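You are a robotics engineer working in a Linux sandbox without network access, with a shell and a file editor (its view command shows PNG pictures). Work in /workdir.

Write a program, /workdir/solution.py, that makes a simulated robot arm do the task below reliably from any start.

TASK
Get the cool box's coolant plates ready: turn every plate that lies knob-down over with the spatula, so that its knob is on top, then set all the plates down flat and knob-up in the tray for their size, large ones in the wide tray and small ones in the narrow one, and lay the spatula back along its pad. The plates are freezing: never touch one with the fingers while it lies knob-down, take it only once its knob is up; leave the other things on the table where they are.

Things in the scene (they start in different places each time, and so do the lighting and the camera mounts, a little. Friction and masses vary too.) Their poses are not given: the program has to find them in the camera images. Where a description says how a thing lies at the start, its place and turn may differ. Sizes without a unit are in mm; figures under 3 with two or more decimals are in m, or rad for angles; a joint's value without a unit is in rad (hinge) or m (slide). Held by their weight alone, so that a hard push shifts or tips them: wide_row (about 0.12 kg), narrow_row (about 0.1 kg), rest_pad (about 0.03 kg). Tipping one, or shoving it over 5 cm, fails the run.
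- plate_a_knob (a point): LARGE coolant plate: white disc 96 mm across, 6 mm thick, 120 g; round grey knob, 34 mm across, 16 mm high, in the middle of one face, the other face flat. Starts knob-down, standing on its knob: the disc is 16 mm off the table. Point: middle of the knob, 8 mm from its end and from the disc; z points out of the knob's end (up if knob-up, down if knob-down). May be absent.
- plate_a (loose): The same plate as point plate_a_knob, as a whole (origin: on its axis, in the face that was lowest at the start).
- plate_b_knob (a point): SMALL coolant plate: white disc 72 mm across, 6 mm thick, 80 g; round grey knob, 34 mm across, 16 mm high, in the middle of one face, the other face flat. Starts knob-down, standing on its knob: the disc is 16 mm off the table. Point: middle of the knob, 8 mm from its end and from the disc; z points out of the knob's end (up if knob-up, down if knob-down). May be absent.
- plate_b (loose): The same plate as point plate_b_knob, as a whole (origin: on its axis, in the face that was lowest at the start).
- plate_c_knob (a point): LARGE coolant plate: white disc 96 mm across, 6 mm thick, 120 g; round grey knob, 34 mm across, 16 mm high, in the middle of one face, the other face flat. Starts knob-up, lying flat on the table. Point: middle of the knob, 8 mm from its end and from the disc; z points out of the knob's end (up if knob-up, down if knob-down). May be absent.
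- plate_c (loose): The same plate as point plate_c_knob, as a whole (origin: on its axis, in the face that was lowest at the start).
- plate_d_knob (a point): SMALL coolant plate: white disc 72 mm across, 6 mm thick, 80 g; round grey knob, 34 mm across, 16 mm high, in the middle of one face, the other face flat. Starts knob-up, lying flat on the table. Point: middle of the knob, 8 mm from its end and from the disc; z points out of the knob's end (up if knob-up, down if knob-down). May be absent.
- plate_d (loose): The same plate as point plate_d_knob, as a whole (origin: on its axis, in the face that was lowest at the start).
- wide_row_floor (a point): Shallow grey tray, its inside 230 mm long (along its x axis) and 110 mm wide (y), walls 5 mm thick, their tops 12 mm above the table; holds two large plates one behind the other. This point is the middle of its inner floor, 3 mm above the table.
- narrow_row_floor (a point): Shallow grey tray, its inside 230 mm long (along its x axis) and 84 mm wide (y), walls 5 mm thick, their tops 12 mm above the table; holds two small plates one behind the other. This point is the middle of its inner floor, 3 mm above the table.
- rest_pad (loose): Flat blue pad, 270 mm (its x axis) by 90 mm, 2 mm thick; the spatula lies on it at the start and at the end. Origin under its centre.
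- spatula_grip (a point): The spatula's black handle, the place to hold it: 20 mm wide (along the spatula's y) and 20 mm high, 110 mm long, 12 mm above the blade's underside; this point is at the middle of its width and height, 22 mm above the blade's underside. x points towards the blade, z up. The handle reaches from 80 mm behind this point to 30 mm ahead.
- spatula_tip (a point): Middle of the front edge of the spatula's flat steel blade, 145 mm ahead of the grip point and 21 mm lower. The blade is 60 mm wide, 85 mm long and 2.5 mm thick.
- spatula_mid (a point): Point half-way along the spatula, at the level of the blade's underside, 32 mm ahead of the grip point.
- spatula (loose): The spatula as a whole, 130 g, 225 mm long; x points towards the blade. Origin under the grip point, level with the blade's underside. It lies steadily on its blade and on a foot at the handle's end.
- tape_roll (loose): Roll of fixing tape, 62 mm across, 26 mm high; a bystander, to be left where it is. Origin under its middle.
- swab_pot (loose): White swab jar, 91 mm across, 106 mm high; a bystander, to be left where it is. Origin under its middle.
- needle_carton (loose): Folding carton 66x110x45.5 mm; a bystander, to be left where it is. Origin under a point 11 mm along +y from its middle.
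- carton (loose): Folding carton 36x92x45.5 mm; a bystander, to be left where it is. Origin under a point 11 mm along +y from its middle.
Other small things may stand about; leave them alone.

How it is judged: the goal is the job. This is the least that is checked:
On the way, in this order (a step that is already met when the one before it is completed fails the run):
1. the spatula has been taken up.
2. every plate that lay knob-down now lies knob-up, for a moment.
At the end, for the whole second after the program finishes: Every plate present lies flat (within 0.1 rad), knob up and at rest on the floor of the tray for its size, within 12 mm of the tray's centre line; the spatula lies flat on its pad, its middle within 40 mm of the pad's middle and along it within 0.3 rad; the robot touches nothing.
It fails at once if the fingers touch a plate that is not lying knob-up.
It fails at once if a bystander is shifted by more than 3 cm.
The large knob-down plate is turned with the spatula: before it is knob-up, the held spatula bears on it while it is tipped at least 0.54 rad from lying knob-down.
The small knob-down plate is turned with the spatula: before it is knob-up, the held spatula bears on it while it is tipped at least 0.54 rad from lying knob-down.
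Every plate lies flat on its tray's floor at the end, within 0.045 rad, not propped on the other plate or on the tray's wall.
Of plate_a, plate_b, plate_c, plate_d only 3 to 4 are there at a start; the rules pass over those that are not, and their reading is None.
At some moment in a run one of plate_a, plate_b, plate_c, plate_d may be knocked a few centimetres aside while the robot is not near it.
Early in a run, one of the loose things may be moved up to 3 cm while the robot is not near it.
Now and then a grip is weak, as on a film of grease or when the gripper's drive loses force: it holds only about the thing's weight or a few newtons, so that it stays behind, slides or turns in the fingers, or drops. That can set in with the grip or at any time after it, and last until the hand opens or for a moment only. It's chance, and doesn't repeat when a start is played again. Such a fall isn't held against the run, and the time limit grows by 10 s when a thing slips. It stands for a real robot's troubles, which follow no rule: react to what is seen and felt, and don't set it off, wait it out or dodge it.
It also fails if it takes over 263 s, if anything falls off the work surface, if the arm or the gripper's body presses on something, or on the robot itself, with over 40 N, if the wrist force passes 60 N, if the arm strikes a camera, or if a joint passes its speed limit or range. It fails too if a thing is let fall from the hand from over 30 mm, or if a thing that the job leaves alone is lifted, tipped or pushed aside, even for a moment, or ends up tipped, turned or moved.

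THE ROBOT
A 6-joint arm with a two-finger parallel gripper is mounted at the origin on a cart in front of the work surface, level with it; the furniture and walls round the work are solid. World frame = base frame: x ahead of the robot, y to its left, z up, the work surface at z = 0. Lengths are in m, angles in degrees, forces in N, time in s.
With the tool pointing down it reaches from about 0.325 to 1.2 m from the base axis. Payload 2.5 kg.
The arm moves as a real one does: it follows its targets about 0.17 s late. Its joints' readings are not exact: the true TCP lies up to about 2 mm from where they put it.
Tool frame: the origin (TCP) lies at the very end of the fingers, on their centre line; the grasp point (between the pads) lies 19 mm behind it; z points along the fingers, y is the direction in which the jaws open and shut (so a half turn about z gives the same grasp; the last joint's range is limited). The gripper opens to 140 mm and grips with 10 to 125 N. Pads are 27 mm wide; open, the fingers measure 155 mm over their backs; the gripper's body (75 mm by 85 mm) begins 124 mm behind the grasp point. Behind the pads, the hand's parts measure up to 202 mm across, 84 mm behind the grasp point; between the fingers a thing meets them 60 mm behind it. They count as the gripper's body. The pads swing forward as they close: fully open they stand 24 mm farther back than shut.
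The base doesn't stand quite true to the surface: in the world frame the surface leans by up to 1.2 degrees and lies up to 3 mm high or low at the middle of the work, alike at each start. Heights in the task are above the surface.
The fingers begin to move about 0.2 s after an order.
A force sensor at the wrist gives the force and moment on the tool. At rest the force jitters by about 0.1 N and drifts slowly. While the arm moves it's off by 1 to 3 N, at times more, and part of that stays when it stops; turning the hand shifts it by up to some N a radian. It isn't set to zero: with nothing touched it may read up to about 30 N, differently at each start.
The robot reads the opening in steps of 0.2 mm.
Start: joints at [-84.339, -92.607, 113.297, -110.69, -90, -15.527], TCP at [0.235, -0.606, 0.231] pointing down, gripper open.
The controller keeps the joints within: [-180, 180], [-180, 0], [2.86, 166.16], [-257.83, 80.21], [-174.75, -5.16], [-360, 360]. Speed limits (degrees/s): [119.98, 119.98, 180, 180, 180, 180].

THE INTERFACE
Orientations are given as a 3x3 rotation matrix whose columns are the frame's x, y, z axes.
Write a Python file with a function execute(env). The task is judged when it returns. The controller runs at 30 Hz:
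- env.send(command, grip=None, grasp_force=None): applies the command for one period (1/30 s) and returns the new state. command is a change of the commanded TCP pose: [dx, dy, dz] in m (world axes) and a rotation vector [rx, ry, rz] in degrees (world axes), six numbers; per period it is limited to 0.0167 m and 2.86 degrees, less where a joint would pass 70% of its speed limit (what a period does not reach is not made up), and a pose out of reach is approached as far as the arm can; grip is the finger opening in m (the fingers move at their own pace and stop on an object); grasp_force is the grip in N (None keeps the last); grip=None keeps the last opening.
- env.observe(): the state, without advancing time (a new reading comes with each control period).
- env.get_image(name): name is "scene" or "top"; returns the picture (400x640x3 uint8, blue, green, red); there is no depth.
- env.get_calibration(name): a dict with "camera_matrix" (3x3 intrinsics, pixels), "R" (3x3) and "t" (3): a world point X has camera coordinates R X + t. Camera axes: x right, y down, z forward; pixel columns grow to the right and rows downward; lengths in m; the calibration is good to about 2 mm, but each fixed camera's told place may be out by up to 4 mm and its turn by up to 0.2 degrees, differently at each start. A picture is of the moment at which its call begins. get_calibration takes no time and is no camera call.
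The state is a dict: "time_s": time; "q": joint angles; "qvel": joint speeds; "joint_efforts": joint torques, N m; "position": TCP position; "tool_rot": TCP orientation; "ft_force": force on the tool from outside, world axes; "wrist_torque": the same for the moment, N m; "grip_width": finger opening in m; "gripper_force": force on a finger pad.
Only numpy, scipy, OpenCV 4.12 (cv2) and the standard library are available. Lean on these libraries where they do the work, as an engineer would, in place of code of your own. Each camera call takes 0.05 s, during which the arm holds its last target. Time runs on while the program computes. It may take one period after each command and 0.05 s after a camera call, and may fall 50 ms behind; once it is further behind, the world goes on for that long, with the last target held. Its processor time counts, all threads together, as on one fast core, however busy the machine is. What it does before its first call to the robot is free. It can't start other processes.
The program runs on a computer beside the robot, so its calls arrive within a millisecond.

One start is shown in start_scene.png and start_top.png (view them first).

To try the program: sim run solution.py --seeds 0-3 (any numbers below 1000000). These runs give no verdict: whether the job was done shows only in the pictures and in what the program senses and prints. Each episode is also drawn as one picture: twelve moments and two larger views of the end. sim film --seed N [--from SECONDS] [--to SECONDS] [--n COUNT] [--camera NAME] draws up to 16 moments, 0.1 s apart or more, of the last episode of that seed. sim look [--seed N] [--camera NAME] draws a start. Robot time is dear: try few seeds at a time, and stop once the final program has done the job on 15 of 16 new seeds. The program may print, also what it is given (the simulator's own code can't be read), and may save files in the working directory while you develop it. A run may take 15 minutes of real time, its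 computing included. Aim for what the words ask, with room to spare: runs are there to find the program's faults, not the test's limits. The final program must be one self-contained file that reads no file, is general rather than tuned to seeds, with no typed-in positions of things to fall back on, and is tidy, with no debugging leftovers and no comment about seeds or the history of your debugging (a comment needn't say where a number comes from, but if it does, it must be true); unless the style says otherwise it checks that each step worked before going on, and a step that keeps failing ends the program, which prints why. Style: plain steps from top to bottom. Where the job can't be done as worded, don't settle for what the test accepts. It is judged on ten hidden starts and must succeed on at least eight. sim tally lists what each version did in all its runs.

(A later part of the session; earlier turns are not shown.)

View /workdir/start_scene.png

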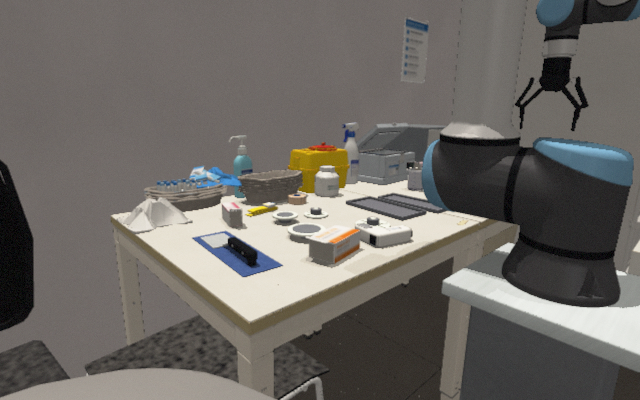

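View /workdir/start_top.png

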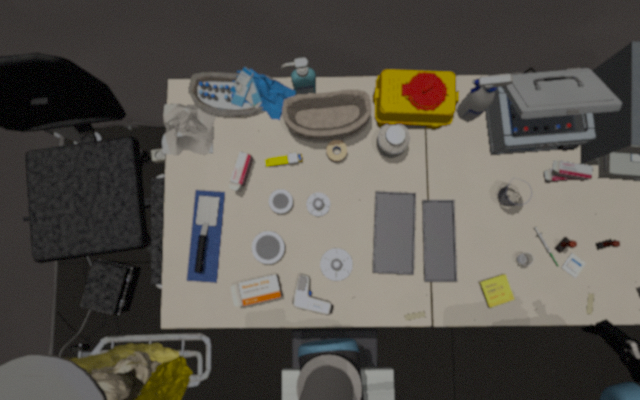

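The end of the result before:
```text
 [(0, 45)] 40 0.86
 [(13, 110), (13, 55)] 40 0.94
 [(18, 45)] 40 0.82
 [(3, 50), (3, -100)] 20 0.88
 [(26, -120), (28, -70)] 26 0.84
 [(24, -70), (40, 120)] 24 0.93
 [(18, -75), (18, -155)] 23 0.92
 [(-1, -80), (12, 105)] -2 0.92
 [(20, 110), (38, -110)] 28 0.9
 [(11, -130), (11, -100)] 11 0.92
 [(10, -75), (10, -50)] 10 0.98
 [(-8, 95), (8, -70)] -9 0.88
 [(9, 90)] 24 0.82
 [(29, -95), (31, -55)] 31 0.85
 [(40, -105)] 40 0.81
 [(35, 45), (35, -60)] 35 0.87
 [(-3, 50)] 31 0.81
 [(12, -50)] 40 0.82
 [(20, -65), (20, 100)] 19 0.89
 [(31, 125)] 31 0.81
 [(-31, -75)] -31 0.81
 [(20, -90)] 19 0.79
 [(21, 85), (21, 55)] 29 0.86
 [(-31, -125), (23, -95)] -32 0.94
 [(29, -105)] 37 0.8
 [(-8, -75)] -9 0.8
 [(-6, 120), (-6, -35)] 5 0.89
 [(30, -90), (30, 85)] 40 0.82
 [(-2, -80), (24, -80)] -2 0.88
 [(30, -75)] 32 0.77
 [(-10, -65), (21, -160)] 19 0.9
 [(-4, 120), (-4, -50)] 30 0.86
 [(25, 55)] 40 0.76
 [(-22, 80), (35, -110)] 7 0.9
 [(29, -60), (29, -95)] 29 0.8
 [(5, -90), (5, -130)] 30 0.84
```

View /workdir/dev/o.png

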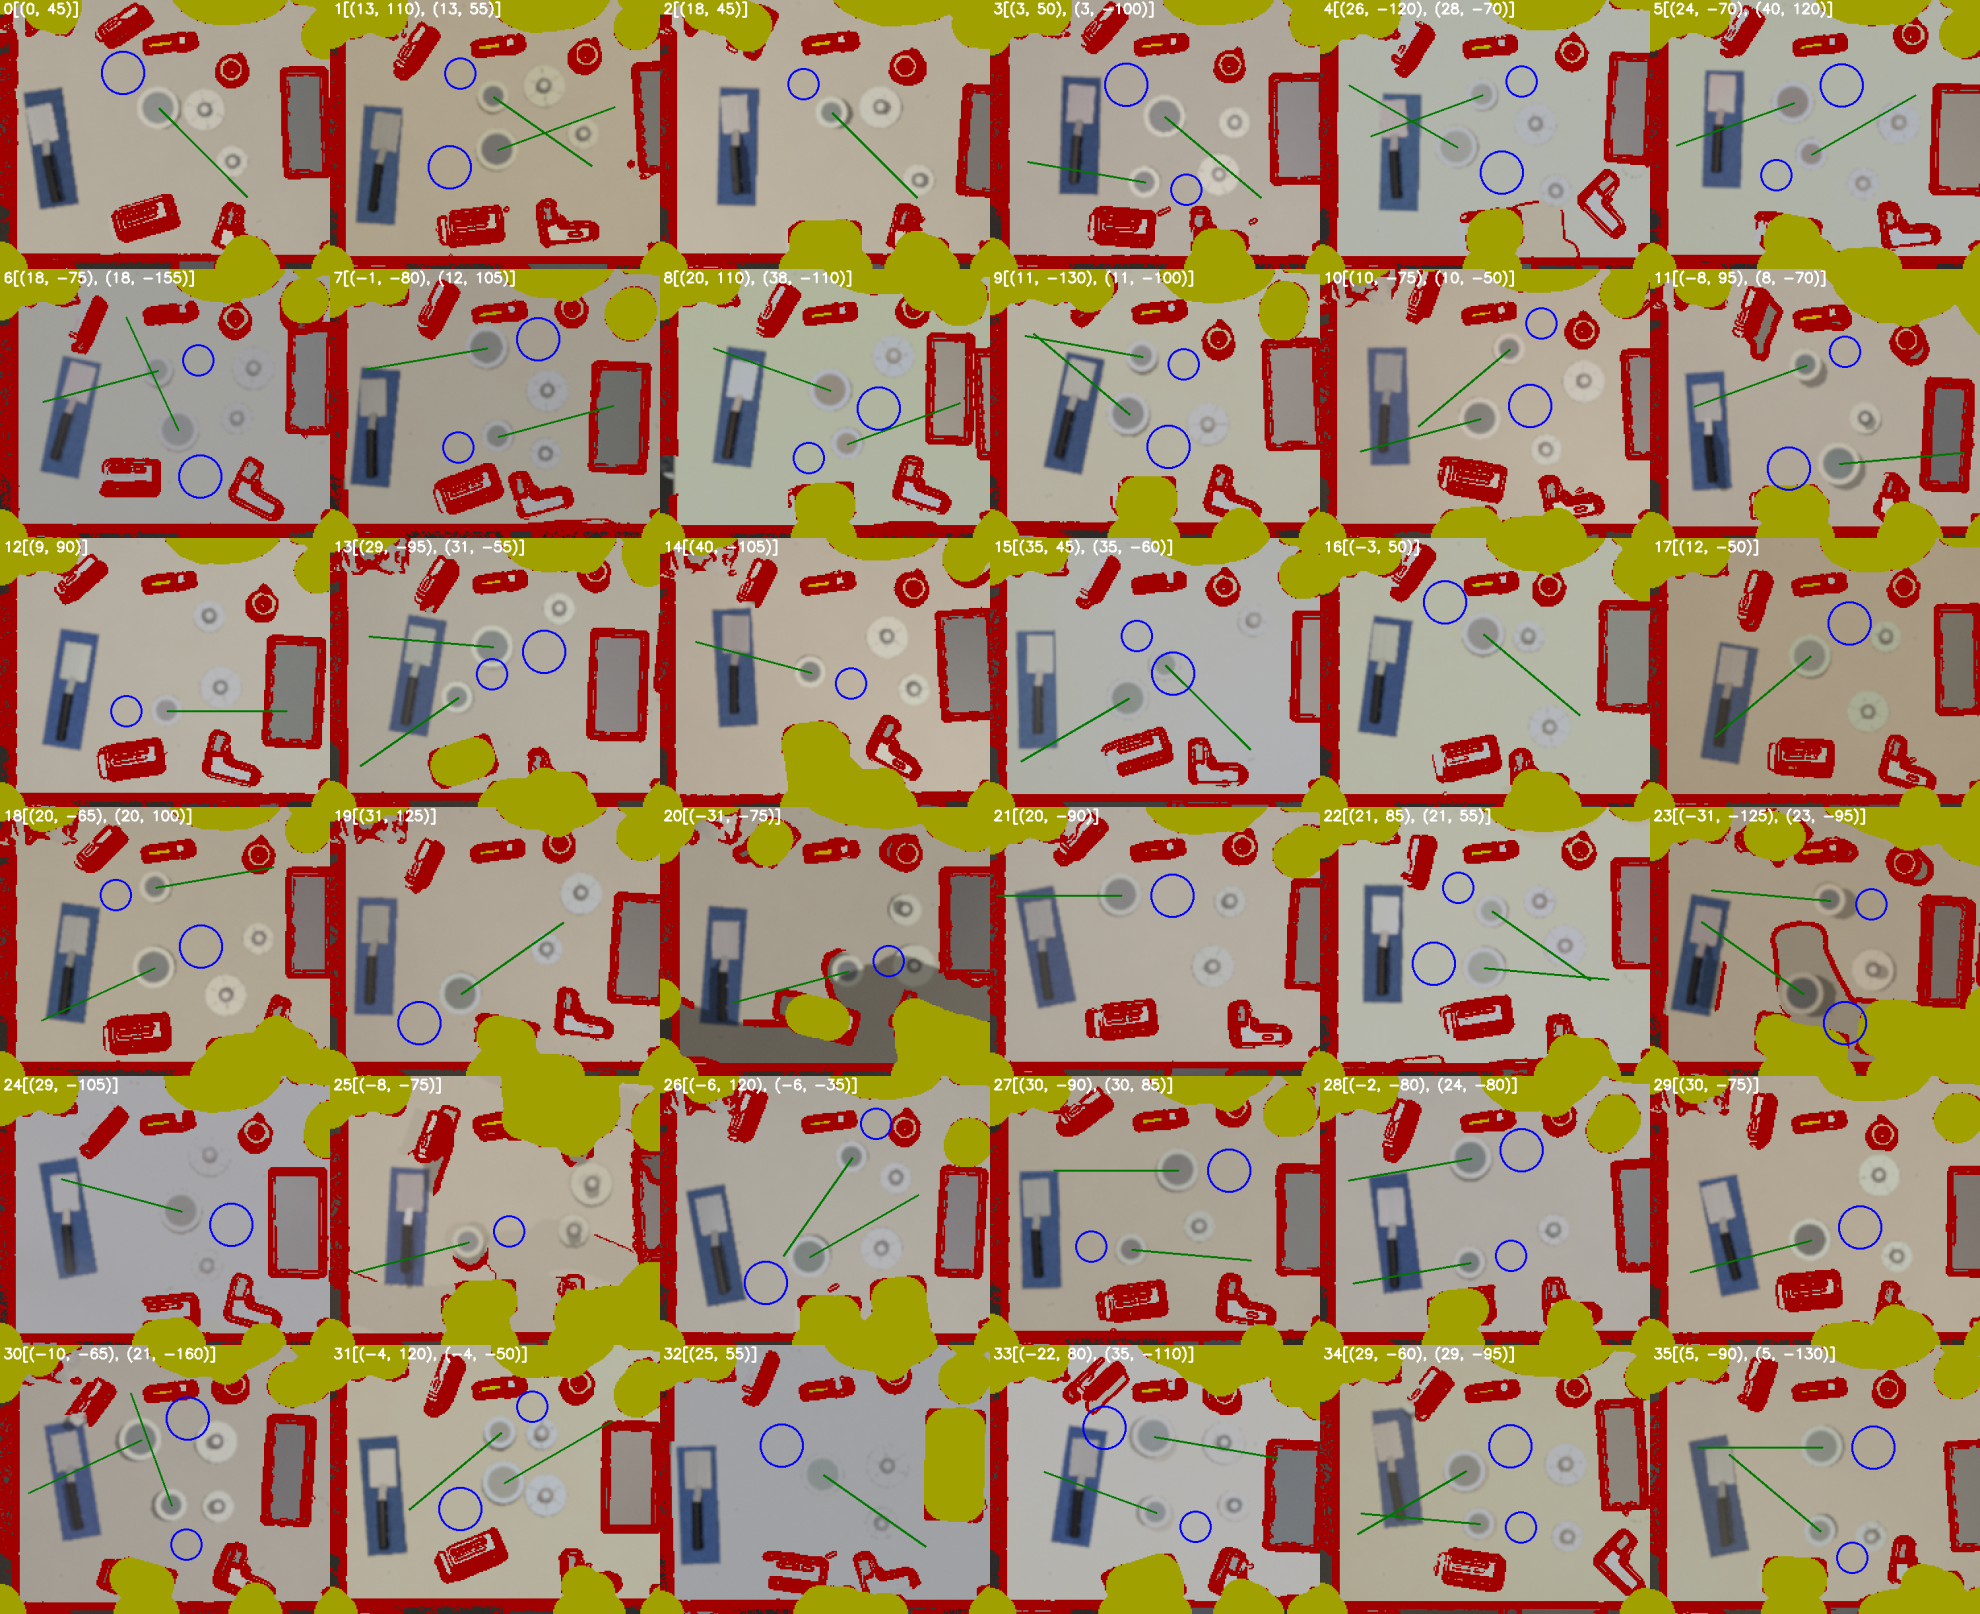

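```bash
cd /workdir; cat > dev/d_motion.py <<'E'
# ---------------------------------------------------------------- moving

RATE = 30
CARRY = 0.065    # things are carried with their undersides this high, above the cartons
# Hand poses (x, y, z, heading, pitch) that leave the work area open to the top camera.
ASIDE_LEFT = np.array([0.34, 0.40, 0.10, 0, 0])
ASIDE_RIGHT = np.array([0.35, -0.20, 0.14, -np.pi / 2, 0])


class Slipped(Exception):
    """The thing in the hand has dropped or shifted."""


class Arm:
    """The hand, commanded in poses (x, y, z, heading, pitch) of the table frame."""

    def __init__(self, env):
        self.env = env
        self.state = env.observe()
        self.sent = self.state["position"], self.state["tool_rot"]
        forward = self.state["tool_rot"][:, 0]
        self.pose = np.array([*self.position, np.arctan2(forward[1], forward[0]), 0])
        self.opening, self.grip_force = self.state["grip_width"], 20
        self.held_width = None

    @property
    def position(self):
        return (self.state["position"] - TABLE_T) @ TABLE_R

    def send(self, pose):
        position = TABLE_R @ pose[:3] + TABLE_T
        rotation = TABLE_R @ Rotation.from_euler("ZYX", [*pose[3:], np.pi]).as_matrix()
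        turn = Rotation.from_matrix(rotation @ self.sent[1].T).as_rotvec(degrees=True)
        self.state = self.env.send(np.append(position - self.sent[0], turn),
                                   grip=self.opening, grasp_force=self.grip_force)
        self.pose, self.sent = np.array(pose), (position, rotation)
        if self.held_width and abs(self.state["grip_width"] - self.held_width) > 0.006:
            self.held_width = None
            raise Slipped("it left the fingers")

    def wait(self, seconds):
        """Stay still; returns the mean wrist force meanwhile."""
        forces = []
        for _ in range(round(seconds * RATE)):
            self.send(self.pose)
            forces.append(self.state["ft_force"])
        return np.mean(forces, axis=0)

    def move(self, *poses, speed=0.22):
        """Go through poses at a mean speed, starting and stopping gently."""
        path = np.array([self.pose, *poses])
        legs = np.diff(path, axis=0)
        seconds = np.maximum(np.linalg.norm(legs[:, :3], axis=1) / speed,
                             np.linalg.norm(legs[:, 3:], axis=1) / np.radians(50))
        times = np.append(0, np.cumsum(seconds + 1e-6))
        count = int((times[-1] + 0.2) * RATE)
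        for phase in np.linspace(0, np.pi, count + 1)[1:]:
            now = times[-1] * (1 - np.cos(phase)) / 2
            self.send([np.interp(now, times, column) for column in path.T])

    def at_height(self, z):
        return np.array([*self.pose[:2], z, *self.pose[3:]])

    def travel(self, pose, speed=0.22):
        """Rise, cross over, and stop there; then make up any motion the controller left out."""
        if self.pose[2] < min(pose[2], CARRY) - 0.001:
            self.move(self.at_height(min(pose[2], CARRY + 0.010)), speed=0.15)
        self.move(pose, speed=speed)
        self.wait(0.4)
        if distance(self.position, pose[:3]) > 0.003:
            self.wait(0.3)
            self.sent = self.state["position"], self.state["tool_rot"]
            self.wait(0.5)

    def feel_down(self, depth, speed=0.006, force=2.5):
        """Lower the hand slowly by at most depth; returns its height at contact, or None."""
        self.wait(0.25)
        free = self.wait(0.2)
        start = self.pose[2]
        for z in start - np.minimum(np.arange(speed / RATE, depth + 0.2 * speed, speed / RATE), depth):
            self.send(self.at_height(z))
            if self.state["ft_force"][2] - free[2] > force:
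                touch = self.position[2]
                self.send(self.at_height(touch + 0.002))
                self.wait(0.07)
                self.send(self.at_height(touch + 0.0005))
                return touch
        return None

    def set_fingers(self, opening, force):
        """Work the fingers and wait until they stand still; returns their opening."""
        self.opening, self.grip_force, self.held_width = opening, force, None
        self.wait(0.4)
        for _ in range(20):
            before = self.state["grip_width"]
            self.wait(0.13)
            if abs(self.state["grip_width"] - before) < 0.0003:
                break
        return self.state["grip_width"]

    def grasp(self, width, force):
        if abs(self.set_fingers(0.0, force) - width) > 0.005:
            raise Slipped(f"the fingers closed to {self.state['grip_width'] * 1000:.0f} mm")
        self.held_width = self.state["grip_width"]


E
cat > dev/e_steps.py <<'E'
# ---------------------------------------------------------------- the steps of the job

SPATULA_HOLD = np.array([0.012, 0.010])    # fingertips: ahead of the grip point, above the blade
KNOB_HOLD = 0.0085                         # fingertips above a plate's underside


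class Scene:
    """What was last seen on the table."""

    def __init__(self, arm):
        self.arm = arm
        self.view = View(arm.env)
        self.plates = find_plates(self.view)
        self.count = len(self.plates)
        self.pad = find_pad(self.view)
        self.trays = {size: find_tray(self.view, size) for size in TRAY}
        self.outlines = [clutter(self.view, self.plates, self.pad)]

    def look(self, aside):
        """Move aside and find all the plates, shifting the arm if one stays out of sight."""
        for shift in ((0, 0, 0), (-0.03, 0.04 * np.sign(aside[1]), 0.04), (-0.06, 0, 0.06)):
            self.arm.travel(aside + (*shift, 0, 0))
            self.view = View(self.arm.env)
            self.plates = find_plates(self.view)
            LOG("look", self.view, self.plates)
            if len(self.plates) >= max(self.count, 3):
                self.count = len(self.plates)
                return
        raise Failed(f"only {len(self.plates)} plates can be seen")

    def knob_down(self):
        return [plate for plate in self.plates if not plate.knob_up]

    def lanes(self, ignore=False):
        now = clutter(self.view, self.plates, self.pad, ignore)
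        return Lanes(without_arm_shadow(now, self.outlines), self.pad, self.trays)


def spatula_pose(tip_xy, tip_z, heading, pitch):
    """The hand's pose that puts the underside of the spatula's tip at a place."""
    ahead, up = turned(SPATULA_HOLD - (TIP_X, 0), -pitch)
    return np.array([*(tip_xy + ahead * unit(heading)), tip_z + up, heading, pitch])


def take_spatula(arm, scene):
    arm.opening = 0.052
    scene.look(ASIDE_LEFT)
    spatula = find_spatula(scene.view)
    LOG("spatula", spatula)
    tip = placed([TIP_X, 0], spatula)
    arm.travel(spatula_pose(tip, CARRY, spatula[2], 0))
    arm.move(spatula_pose(tip, 0.026, spatula[2], 0), speed=0.1)
    if arm.feel_down(0.026 - PAD_H, speed=0.008) is not None:
        raise Slipped("the fingers met something on the way down")
    arm.grasp(0.020, force=100)
    arm.wait(0.3)
    arm.move(arm.at_height(CARRY + SPATULA_HOLD[1]), speed=0.1)
    arm.wait(0.6)


def turn_over(arm, plate, heading):
    """Slide the tip under the disc, lift that side, and follow it over until it topples."""
    def tip_at(ahead, z):
        return spatula_pose(plate.xy + ahead * unit(heading), z, heading, PITCH)

    # Feel for the table with the tip: its height shows whether the spatula has turned in the hand.
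    start = -plate.size - STAND_OFF
    arm.travel(tip_at(start, CARRY))
    arm.move(tip_at(start, 0.008), speed=0.08)
    touch = arm.feel_down(0.014, force=1.2)
    LOG("touch", None if touch is None else touch - tip_at(start, 0)[2])
    if touch is None or touch > tip_at(start, 0.006)[2]:
        raise Slipped("the tip did not meet the table where it should")
    table = touch - tip_at(start, 0)[2]

    low = table + 0.0025
    arm.move(tip_at(start, low))
    arm.move(tip_at(NUDGE - KNOB_R, low), speed=0.05)
    arm.wait(0.2)
    arm.move(tip_at(NUDGE - LIFT_R[plate.size], low), speed=0.05)
    arc = lifting_arc(plate.size) + (NUDGE, table - 0.002)
    arm.move(*(tip_at(*spot) for spot in arc), tip_at(*arc[-1] + (0.012, 0)), speed=0.045)
    arm.wait(0.5)
    arm.move(tip_at(arc[-1, 0], max(arc[-1, 1], CARRY) + 0.010), speed=0.1)


def lay_spatula(arm, pad):
    tip = placed([TIP_X - MID_X, 0], pad)
    arm.travel(spatula_pose(tip, CARRY, pad[2], 0))
    arm.move(spatula_pose(tip, PAD_H + 0.008, pad[2], 0), speed=0.06)
    LOG("lay", arm.feel_down(0.011))
    arm.set_fingers(0.052, 20)
    arm.move(arm.at_height(CARRY), speed=0.1)


def in_tray(plate, tray):
    """Whether a plate lies inside the walls and leaves the other half of the tray free."""
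    along, across = np.abs(local(plate.xy, tray))
    return (plate.knob_up and across < TRAY_WIDTH[plate.size] / 2 - plate.size - 0.001
            and plate.size - 0.004 < along < TRAY_LENGTH / 2 - plate.size - 0.001)


def free_place(plate, plates, tray):
    """The middle of the longest free stretch of the tray; in an empty tray, its near half."""
    end = TRAY_LENGTH / 2
    for other in plates:
        along, across = local(other.xy, tray)
        if other is not plate and abs(along) < end + other.size and abs(across) < TRAY_WIDTH[plate.size] / 2 + other.size:
            side = -np.sign(along)
            return placed([(along + side * (other.size + end)) / 2, 0], tray)
    return placed([-0.054, 0], tray)


def carry_to_tray(arm, plate, tray, place):
    """The jaws close along the tray, so the grip does not shift the plate across it, and the
    camera's error, alike at both ends of the carry, cancels where the fit is tight."""
    def hand(xy, z):
        return np.array([*xy, z + KNOB_HOLD, tray[2] - np.pi / 2, 0])

    arm.opening = 0.064
    arm.travel(hand(plate.xy, CARRY))
    arm.move(hand(plate.xy, 0.018), speed=0.1)
    floor = TRAY_FLOOR if abs(local(plate.xy, tray)[1]) < 0.01 else 0
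    touch = arm.feel_down(0.018 - floor, speed=0.007)
    LOG("pick", touch)
    if touch is not None and touch > PLATE_H - 0.004:
        raise Slipped("a finger came down on the knob")
    arm.grasp(2 * KNOB_R, force=40)
    arm.travel(hand(place, CARRY), speed=0.18)
    arm.move(hand(place, TRAY_TOP + 0.004), speed=0.08)
    touch = arm.feel_down(TRAY_TOP + 0.004, speed=0.006)
    LOG("place", touch and touch - KNOB_HOLD)
    arm.set_fingers(0.056, 20)


def execute(env):
    arm = Arm(env)
    scene = Scene(arm)
    scene.look(ASIDE_RIGHT)
    scene.outlines.append(clutter(scene.view, scene.plates, scene.pad))
    take_spatula(arm, scene)
    for _ in range(4):
        scene.look(ASIDE_LEFT)
        if not scene.knob_down():
            break
        room, plate, heading = scene.lanes(within(ASIDE_LEFT[[0, 1, 3]] + (0.03, 0.03, 0), 0.30, 0.11)).choose(scene.plates)
        LOG("lane", room, plate, np.degrees(heading), landing(plate, heading).xy)
        turn_over(arm, plate, heading)
    lay_spatula(arm, scene.pad)
    for _ in range(6):
        scene.look(ASIDE_RIGHT)
        scene.trays = {size: find_tray(scene.view, size) for size in TRAY}
        LOG("trays", [local(p.xy, scene.trays[p.size]) for p in scene.plates])
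        todo = [p for p in scene.plates if p.knob_up and not in_tray(p, scene.trays[p.size])]
        if not todo:
            break
        plate = todo[0]
        tray = scene.trays[plate.size]
        place = free_place(plate, scene.plates, tray)
        LOG("to", local(place, tray))
        carry_to_tray(arm, plate, tray, place)
E
cat > dev/wrap.py <<'E'

import pickle, time, traceback
_execute=execute; _R={'s':[],'v':[]}; np.set_printoptions(precision=4,suppress=True,linewidth=200)
def LOG(tag,*a):
    t=_R['env'].observe()['time_s']
    if tag=='look':
        _R['v'].append((t,a[0].__dict__)); print('%.1f look'%t,' '.join('%s(%.0f,%.0f)'%('slSL'[2*p.knob_up+(p.size>.04)],*p.xy*1000) for p in a[1]))
    else: print('%.1f'%t,tag,*a)
def execute(env):
    class E:
        def __getattr__(s,k): return getattr(env,k)
        def send(s,*a,**k):
            r=env.send(*a,**k); _R['s'].append(np.r_[r['time_s'],r['position'],r['ft_force'],r['wrist_torque'],r['grip_width'],r['gripper_force'],r['tool_rot'][:,0]]); return r
    _R['env']=env; n=time.time_ns()%10**10; print('id',n)
    try: _execute(E())
    except Exception: print(traceback.format_exc()[-600:])
    pickle.dump({'s':np.array(_R['s']),'v':_R['v']},open('/workdir/dev/r%d.pkl'%n,'wb'))
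E
cat > dev/mk.sh <<'E'
cd /workdir; cat dev/a_head.py dev/b_vision.py dev/c_plan.py dev/d_motion.py dev/e_steps.py dev/wrap.py > trial.py
E
cat > dev/t4.py <<'E'
exec(open('dev/t.py').read().split("if __name__")[0])
for s in range(36):
    v=View(Env(pickle.load(open(f'dev/start{s}.pkl','rb'))),3); print(s,[find_tray(v,k) for k in TRAY])
E
python3 dev/t4.py; sh dev/mk.sh; time sim run trial.py --seeds 4
```

```text
0 [array([ 0.585, -0.314, -0.08 ]), array([ 0.582, -0.156,  0.032])]
1 [array([ 0.595, -0.221,  0.074]), array([ 0.607, -0.345, -0.012])]
2 [array([ 0.587, -0.36 , -0.069]), array([ 0.541, -0.197, -0.071])]
3 [array([ 0.567, -0.163,  0.015]), array([ 0.545, -0.319, -0.049])]
4 [array([ 0.584, -0.353, -0.072]), array([ 0.615, -0.167, -0.054])]
5 [array([ 0.542, -0.167, -0.037]), array([ 0.578, -0.312, -0.072])]
6 [array([ 0.533, -0.317, -0.021]), array([ 0.611, -0.167, -0.024])]
7 [array([ 0.523, -0.119, -0.039]), array([ 0.549, -0.355,  0.053])]
8 [array([ 0.556, -0.244,  0.044]), array([ 0.588, -0.12 , -0.022])]
9 [array([ 0.575, -0.15 ,  0.045]), array([ 0.607, -0.296,  0.064])]
10 [array([ 0.58 , -0.332, -0.06 ]), array([ 0.554, -0.204,  0.054])]
11 [array([ 0.532, -0.329, -0.07 ]), array([ 0.485, -0.136, -0.06 ])]
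12 [array([ 0.511, -0.13 , -0.053]), array([ 0.588, -0.284, -0.063])]
13 [array([ 0.527, -0.115, -0.039]), array([ 0.632, -0.261, -0.083])]
14 [array([ 0.572, -0.16 ,  0.061]), array([ 0.576, -0.358,  0.037])]
15 [array([ 0.575, -0.323, -0.07 ]), array([ 0.568, -0.201, -0.023])]
16 [array([ 0.591, -0.161, -0.023]), array([ 0.588, -0.287,  0.056])]
17 [array([ 0.562, -0.323, -0.023]), array([ 0.584, -0.163,  0.016])]
18 [array([ 0.59 , -0.32 ,  0.002]), array([ 0.597, -0.165, -0.002])]
19 [array([ 0.538, -0.166, -0.068]), array([ 0.545, -0.294,  0.005])]
20 [array([ 0.597, -0.169,  0.008]), array([ 0.59 , -0.295,  0.077])]
21 [array([ 0.624, -0.356, -0.068]), array([ 0.571, -0.193, -0.064])]
22 [array([ 0.62 , -0.192,  0.02 ]), array([ 0.61 , -0.355,  0.049])]
23 [array([ 0.574, -0.288, -0.065]), array([ 0.53 , -0.131, -0.049])]
24 [array([ 0.528, -0.137,  0.001]), array([ 0.513, -0.271, -0.064])]
25 [array([ 0.599, -0.341, -0.03 ]), array([ 0.564, -0.209,  0.05 ])]
26 [array([ 0.547, -0.356,  0.032]), array([ 0.528, -0.146, -0.056])]
27 [array([ 0.534, -0.18 , -0.004]), array([ 0.553, -0.347, -0.02 ])]
28 [array([ 0.592, -0.309, -0.071]), array([ 0.544, -0.185,  0.073])]
29 [array([ 0.546, -0.323, -0.036]), array([ 0.53 , -0.191, -0.017])]
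30 [array([ 0.601, -0.359,  0.017]), array([ 0.576, -0.116, -0.062])]
31 [array([ 0.559, -0.145, -0.011]), array([ 0.579, -0.339, -0.055])]
32 [array([ 0.596, -0.323,  0.011]), array([ 0.596, -0.336,  0.026])]
33 [array([ 0.517, -0.155, -0.043]), array([ 0.572, -0.359,  0.002])]
34 [array([ 0.52 , -0.315,  0.022]), array([ 0.611, -0.148,  0.061])]
35 [array([ 0.519, -0.205,  0.079]), array([ 0.551, -0.326,  0.075])]
seed 4: ran (127.71 s, 7.29 s of it while the program computed)
  peaks (forces smoothed over 0.04 s; joint_speed as a share of its limit): {'wrist_N': 16.58, 'joint_speed': 0.46}
  printed:
    id 1472133023
    4.4 look S(427,4) L(579,50) l(527,229) s(645,171)
    8.2 look S(427,4) L(579,50) l(518,244) s(645,171)
    8.6 spatula [0.4907 0.3662 0.0636]
    18.1 look S(427,4) L(579,50) l(518,244) s(645,171)
    18.1 lane 0.022799541242692078 Plate(xy=array([0.6449, 0.171 ]), size=0.036, knob_up=False) -75.0 [0.6692 0.0803]
    23.2 touch 0.0005509074062862163
    31.7 look S(669,81) S(427,4) L(579,50) l(518,244)
    31.7 lane 0.026473742177222346 Plate(xy=array([0.5182, 0.2442]), size=0.048, knob_up=False) -40.0 [0.6069 0.1698]
    36.1 touch 0.0005349117441779197
    45.0 look S(669,81) S(427,4) L(605,170) L(579,50)
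    49.4 lay 0.012604320410970048
    54.2 look S(669,81) S(427,4) L(605,170) L(579,50)
    55.1 trays [array([0.0411, 0.2506]), array([-0.1967,  0.1603]), array([-0.0165,  0.5228]), array([-0.0341,  0.4013])]
    55.1 to [-0.054 -0.   ]
    61.5 pick None
    68.4 place 0.003386365429987489
    71.5 look S(427,4) S(555,-163) L(605,170) L(579,50)
    72.4 trays [array([-0.1965,  0.1604]), array([-0.0598,  0.001 ]), array([-0.0161,  0.5228]), array([-0.0338,  0.4013])]
    72.4 to [0.0456 0.    ]
    77.9 pick None
    84.9 place 0.0033151912206987755
    88.5 look S(655,-168) S(555,-163) L(605,170) L(579,50)
    89.3 trays [array([0.0399, 0.0008]), array([-0.0598,  0.001 ]), array([-0.0157,  0.5229]), array([-0.0335,  0.4014])]
    89.3 to [-0.054 -0.   ]
    95.8 pick None
    104.1 place 0.0035603039842916715
    107.4 look L(524,-346) S(655,-168) S(555,-163) L(579,50)
    108.2 trays [array([-0.06  ,  0.0029]), array([0.0399, 0.0007]), array([-0.0598,  0.0012]), array([-0.0332,  0.4015])]
    108.2 to [ 0.0515 -0.    ]
    114.3 pick None
    122.0 place 0.003506623627852312
    125.6 look L(524,-346) S(655,-168) S(555,-163) L(629,-355)
    126.4 trays [array([-0.06  ,  0.0027]), array([0.0397, 0.0008]), array([-0.0599,  0.001 ]), array([0.0455, 0.0015])]
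seed 4 drawn, picture: /workdir/pics/film_38_4.png
1 run

real	2m55.144s
user	0m0.026s
sys	0m0.004s
```

View /workdir/pics/film_38_4.png

```bash
cd /workdir; sim film --seed 4 --from 37 --to 43 --n 16; python3 - <<'E'
import pickle,numpy as np
np.set_printoptions(precision=3,suppress=True,linewidth=200)
s=pickle.load(open('dev/r1472133023.pkl','rb'))['s']
for a,b,k in((11,18,6),(21.5,23.6,2),(47.5,50,3),(67,69,3)): print(s[(s[:,0]>a)&(s[:,0]<b)][::k,[0,3,4,5,6,7,8,9,10,11]])
E
```

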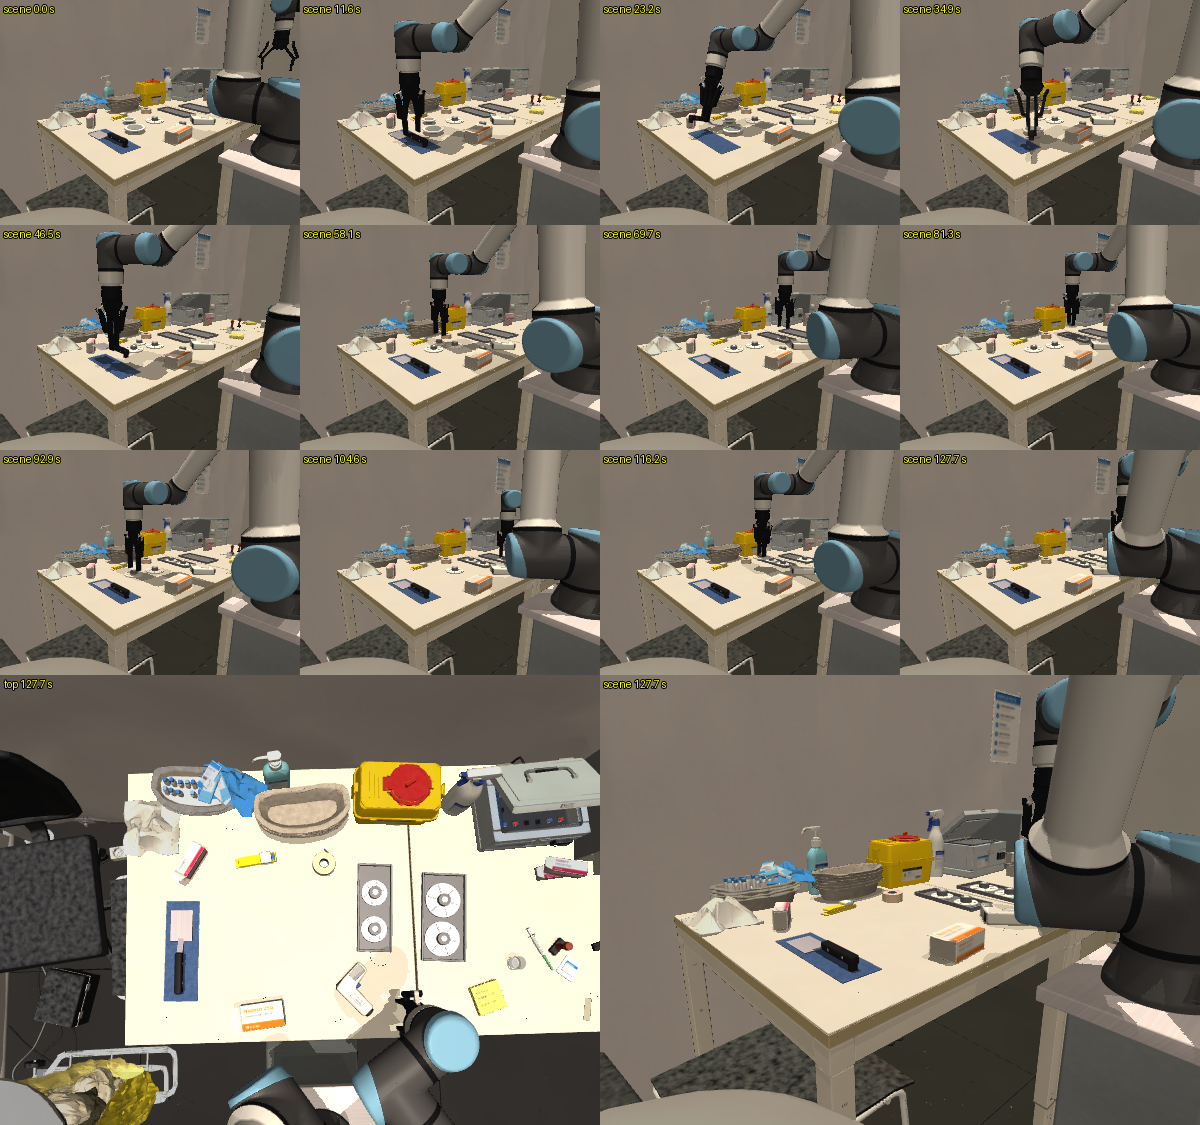

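```text
picture: /workdir/pics/part_0_4.png
[[11.008  0.039 -7.734 -0.961 -2.628 -0.029  0.186 -0.042  0.052  0.   ]
 [11.208  0.038 -7.759 -1.069 -2.641 -0.024  0.185 -0.052  0.052  0.   ]
 [11.408  0.037 -7.746 -0.83  -2.696 -0.027  0.172 -0.042  0.052  0.   ]
 [11.608  0.035 -7.728 -1.048 -2.663 -0.033  0.18  -0.058  0.052  0.   ]
 [11.808  0.034 -7.412 -1.023 -2.459 -0.031  0.177 -0.037  0.052  0.   ]
 [12.008  0.032 -7.541 -1.292 -2.503 -0.033  0.183 -0.052  0.052  0.   ]
 [12.208  0.03  -7.755 -0.988 -2.656 -0.03   0.175 -0.04   0.052  0.   ]
 [12.408  0.029 -7.611 -1.132 -2.56  -0.03   0.183 -0.043  0.052  0.   ]
 [12.608  0.027 -7.559 -0.848 -2.727 -0.027  0.176 -0.051  0.052  0.   ]
 [12.808  0.026 -7.473 -1.184 -2.528 -0.024  0.186 -0.036  0.052  0.   ]
 [13.008  0.024 -7.526 -1.069 -2.381 -0.034  0.188 -0.036  0.052  0.   ]
 [13.208  0.022 -7.397 -0.818 -2.688 -0.034  0.193 -0.045  0.052  0.   ]
 [13.408  0.021 -7.583 -0.838 -2.538 -0.029  0.183 -0.046  0.052  0.   ]
 [13.608  0.019 -7.624 -0.891 -2.819 -0.023  0.179 -0.044  0.052  0.   ]
 [13.808  0.018 -7.555 -1.167 -2.805 -0.02   0.183 -0.048  0.052  0.   ]
 [14.008  0.016 -7.657 -0.892 -2.403 -0.036  0.175 -0.051  0.052  0.   ]
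 [14.208  0.015 -7.613 -1.105 -2.527 -0.022  0.179 -0.041  0.052  0.   ]
 [14.408  0.015 -7.474 -1.026 -2.709 -0.025  0.169 -0.047  0.038  0.   ]
 [14.608  0.015 -7.871 -1.598  3.524 -0.19   0.397 -0.029  0.015 97.891]
 [14.808  0.015 -8.168 -1.667  3.887 -0.218  0.48  -0.049  0.015 97.912]
 [15.008  0.015 -8.17  -1.677  3.867 -0.215  0.474 -0.049  0.015 97.911]
 [15.208  0.017 -7.309 -1.125 -4.823 -0.033  0.18  -0.044  0.015 97.811]
 [15.408  0.032 -7.374 -1.618 -4.421 -0.027  0.157 -0.04   0.015 97.811]
 [15.608  0.055 -7.574 -0.812 -3.888 -0.037  0.153 -0.055  0.015 97.814]
 [15.808  0.072 -8.072 -0.904 -3.298 -0.025  0.16  -0.05   0.015 97.815]
 [16.008  0.077 -7.735 -1.29  -4.085 -0.028  0.165 -0.045  0.015 97.814]
 [16.208  0.078 -7.889 -1.057 -4.092 -0.03   0.166 -0.044  0.015 97.813]
 [16.408  0.078 -7.754 -1.015 -4.08  -0.033  0.159 -0.05   0.015 97.814]
 [16.608  0.079 -5.435 -2.845 -4.6   -0.066 -0.04  -0.049  0.015 97.812]
 [16.808  0.084 -7.112 -0.846 -3.345 -0.053  0.014 -0.045  0.015 97.812]
 [17.008  0.092 -6.251 -1.455 -3.95  -0.027  0.146 -0.04   0.015 97.811]
 [17.208  0.101 -8.46  -0.468 -2.459  0.005  0.322 -0.034  0.015 97.81 ]
 [17.408  0.105 -8.72  -1.414 -3.666  0.001  0.335 -0.035  0.015 97.81 ]
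 [17.608  0.106 -7.635 -1.104 -3.832 -0.023  0.186 -0.041  0.015 97.81 ]]
[[21.508  0.064 -8.861 -0.505 -3.988 -1.036 -0.096  0.162  0.015 97.781]
 [21.575  0.064 -8.875 -0.785 -4.008 -1.038 -0.107  0.168  0.015 97.781]
 [21.642  0.064 -8.877 -0.706 -4.094 -1.031 -0.104  0.173  0.015 97.781]
 [21.708  0.064 -8.806 -0.647 -3.901 -1.026 -0.094  0.157  0.015 97.781]
 [21.775  0.064 -8.869 -0.563 -3.873 -1.03  -0.098  0.165  0.015 97.781]
 [21.842  0.064 -8.977 -0.514 -3.914 -1.022 -0.092  0.165  0.015 97.781]
 [21.908  0.063 -8.985 -0.76  -3.903 -1.031 -0.094  0.17   0.015 97.781]
 [21.975  0.063 -8.868 -0.768 -3.656 -1.025 -0.09   0.166  0.015 97.781]
 [22.042  0.062 -8.658 -0.404 -3.96  -1.031 -0.097  0.157  0.015 97.781]
 [22.108  0.062 -8.76  -0.611 -4.011 -1.031 -0.105  0.167  0.015 97.781]
 [22.175  0.062 -8.607 -0.668 -4.076 -1.02  -0.106  0.163  0.015 97.781]
 [22.242  0.061 -8.576 -0.561 -4.17  -1.039 -0.103  0.167  0.015 97.781]
 [22.308  0.061 -8.521 -0.59  -4.231 -1.018 -0.098  0.166  0.015 97.781]
 [22.375  0.061 -8.495 -0.678 -4.004 -1.043 -0.108  0.167  0.015 97.781]
 [22.442  0.06  -8.702 -0.427 -4.099 -1.022 -0.098  0.167  0.015 97.781]
 [22.508  0.06  -8.711 -0.594 -3.974 -1.033 -0.099  0.173  0.015 97.781]
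 [22.575  0.059 -8.677 -0.75  -4.081 -1.043 -0.107  0.166  0.015 97.781]
 [22.642  0.059 -8.757 -0.655 -4.008 -1.041 -0.1    0.167  0.015 97.781]
 [22.708  0.058 -8.727 -0.926 -3.811 -1.041 -0.103  0.167  0.015 97.782]
 [22.775  0.058 -8.891 -0.551 -3.754 -1.035 -0.105  0.174  0.015 97.781]
 [22.842  0.058 -8.796 -0.626 -4.002 -1.037 -0.104  0.172  0.015 97.782]
 [22.908  0.057 -8.599 -0.871 -3.925 -1.025 -0.098  0.168  0.015 97.781]
 [22.975  0.057 -8.805 -0.704 -3.613 -0.957 -0.056  0.177  0.015 97.792]
 [23.042  0.057 -9.31   0.197 -2.032 -0.704  0.123  0.171  0.015 97.919]
 [23.108  0.056 -9.337  0.827 -1.612 -0.49   0.125  0.166  0.015 97.984]
 [23.175  0.057 -8.693 -0.762 -4.004 -1.042 -0.093  0.167  0.015 97.914]
 [23.242  0.057 -8.728 -0.774 -3.525 -1.011 -0.112  0.16   0.015 97.909]
 [23.308  0.057 -8.796 -0.692 -4.11  -1.032 -0.094  0.179  0.015 97.906]
 [23.375  0.058 -8.877 -0.867 -4.06  -1.044 -0.089  0.175  0.015 97.906]
 [23.442  0.058 -8.746 -0.771 -3.933 -1.026 -0.106  0.181  0.015 97.906]
 [23.508  0.059 -8.798 -0.643 -3.948 -1.003 -0.09   0.164  0.015 97.907]
 [23.575  0.059 -8.751 -0.656 -4.273 -1.007 -0.084  0.169  0.015 97.906]]
[[ 47.508   0.024  -7.783  -1.284  -4.394  -0.036   0.164  -0.038   0.015  97.789]
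 [ 47.608   0.023  -7.736  -1.081  -4.108  -0.036   0.156  -0.039   0.015  97.789]
 [ 47.708   0.023  -7.685  -1.159  -4.091  -0.028   0.162  -0.035   0.015  97.79 ]
 [ 47.808   0.023  -7.704  -1.068  -4.037  -0.035   0.169  -0.039   0.015  97.79 ]
 [ 47.908   0.023  -7.821  -1.054  -3.902  -0.031   0.166  -0.034   0.015  97.789]
 [ 48.008   0.023  -7.666  -1.174  -3.881  -0.046   0.157  -0.04    0.015  97.789]
 [ 48.108   0.022  -7.773  -0.945  -3.862  -0.033   0.154  -0.035   0.015  97.79 ]
 [ 48.208   0.022  -7.826  -1.2    -3.848  -0.028   0.169  -0.041   0.015  97.79 ]
 [ 48.308   0.021  -7.745  -1.42   -4.14   -0.029   0.148  -0.037   0.015  97.79 ]
 [ 48.408   0.021  -7.683  -0.988  -3.914  -0.038   0.151  -0.039   0.015  97.79 ]
 [ 48.508   0.02   -7.293  -1.148  -4.023  -0.037   0.147  -0.039   0.015  97.789]
 [ 48.608   0.019  -7.737  -1.043  -4.053  -0.034   0.15   -0.04    0.015  97.79 ]
 [ 48.708   0.019  -7.862  -1.256  -4.227  -0.041   0.157  -0.037   0.015  97.79 ]
 [ 48.808   0.018  -7.606  -1.077  -3.905  -0.028   0.152  -0.038   0.015  97.79 ]
 [ 48.908   0.017  -7.549  -1.043  -3.856  -0.033   0.157  -0.034   0.015  97.79 ]
 [ 49.008   0.017  -7.533  -1.372  -3.88   -0.038   0.156  -0.035   0.015  97.79 ]
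 [ 49.108   0.016  -7.542  -0.938  -4.067  -0.028   0.157  -0.035   0.015  97.789]
 [ 49.208   0.016  -7.635  -1.492  -1.864  -0.16    0.295  -0.002   0.015  97.924]
 [ 49.308   0.016 -12.791  -4.025   8.282  -0.977   2.24    0.017   0.015  99.161]
 [ 49.408   0.016  -7.674  -1.337  -3.211  -0.029   0.176  -0.035   0.015  97.794]
 [ 49.508   0.016  -7.474  -1.182  -3.87   -0.036   0.16   -0.034   0.015  97.792]
 [ 49.608   0.016  -7.562  -1.26   -2.951  -0.036   0.208  -0.04    0.021   0.   ]
 [ 49.708   0.016  -7.552  -1.091  -2.526  -0.031   0.18   -0.033   0.046   0.   ]
 [ 49.808   0.016  -7.524  -1.097  -2.63   -0.031   0.18   -0.032   0.052   0.   ]
 [ 49.908   0.016  -7.576  -1.123  -2.64   -0.037   0.175  -0.034   0.052   0.   ]]
[[ 67.025   0.016  -8.939  -0.478  -3.453  -0.044   0.219   0.095   0.031  39.16 ]
 [ 67.125   0.015  -8.959  -0.438  -3.226  -0.05    0.227   0.091   0.031  39.16 ]
 [ 67.225   0.015  -8.949  -0.41   -3.5    -0.054   0.207   0.089   0.031  39.16 ]
 [ 67.325   0.014  -8.703  -0.244  -3.582  -0.051   0.214   0.094   0.031  39.16 ]
 [ 67.425   0.013  -8.927  -0.265  -3.748  -0.05    0.196   0.093   0.031  39.161]
 [ 67.525   0.013  -8.952  -0.131  -3.418  -0.048   0.22    0.092   0.031  39.16 ]
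 [ 67.625   0.012  -8.827  -0.045  -3.205  -0.052   0.214   0.089   0.031  39.16 ]
 [ 67.725   0.012  -8.923  -0.381  -3.28   -0.048   0.219   0.089   0.031  39.16 ]
 [ 67.825   0.011  -9.002  -0.175  -3.412  -0.048   0.213   0.107   0.031  39.16 ]
 [ 67.925   0.01   -8.821  -0.238  -3.407  -0.06    0.213   0.083   0.031  39.16 ]
 [ 68.025   0.01   -8.932  -0.412  -3.676  -0.062   0.217   0.085   0.031  39.16 ]
 [ 68.125   0.009  -8.973  -0.255  -3.481  -0.055   0.21    0.093   0.031  39.16 ]
 [ 68.225   0.009  -8.995  -0.485  -3.446  -0.055   0.22    0.097   0.031  39.16 ]
 [ 68.325   0.008 -16.055   4.107  13.832   1.521   2.75    0.069   0.031  40.476]
 [ 68.425   0.009  -8.969  -0.258  -3.174  -0.049   0.219   0.091   0.031  39.184]
 [ 68.525   0.009  -8.99   -0.404  -3.212  -0.052   0.22    0.091   0.031  39.184]
 [ 68.625   0.009  -8.909  -0.323  -3.251  -0.041   0.216   0.096   0.031  39.184]
 [ 68.725   0.009  -8.874  -0.159  -2.46   -0.05    0.22    0.089   0.053   0.   ]
 [ 68.825   0.009  -8.986  -0.144  -2.538  -0.043   0.225   0.089   0.056   0.   ]
 [ 68.925   0.009  -9.013  -0.274  -2.57   -0.05    0.216   0.085   0.056   0.   ]]
```

View /workdir/pics/part_0_4.png

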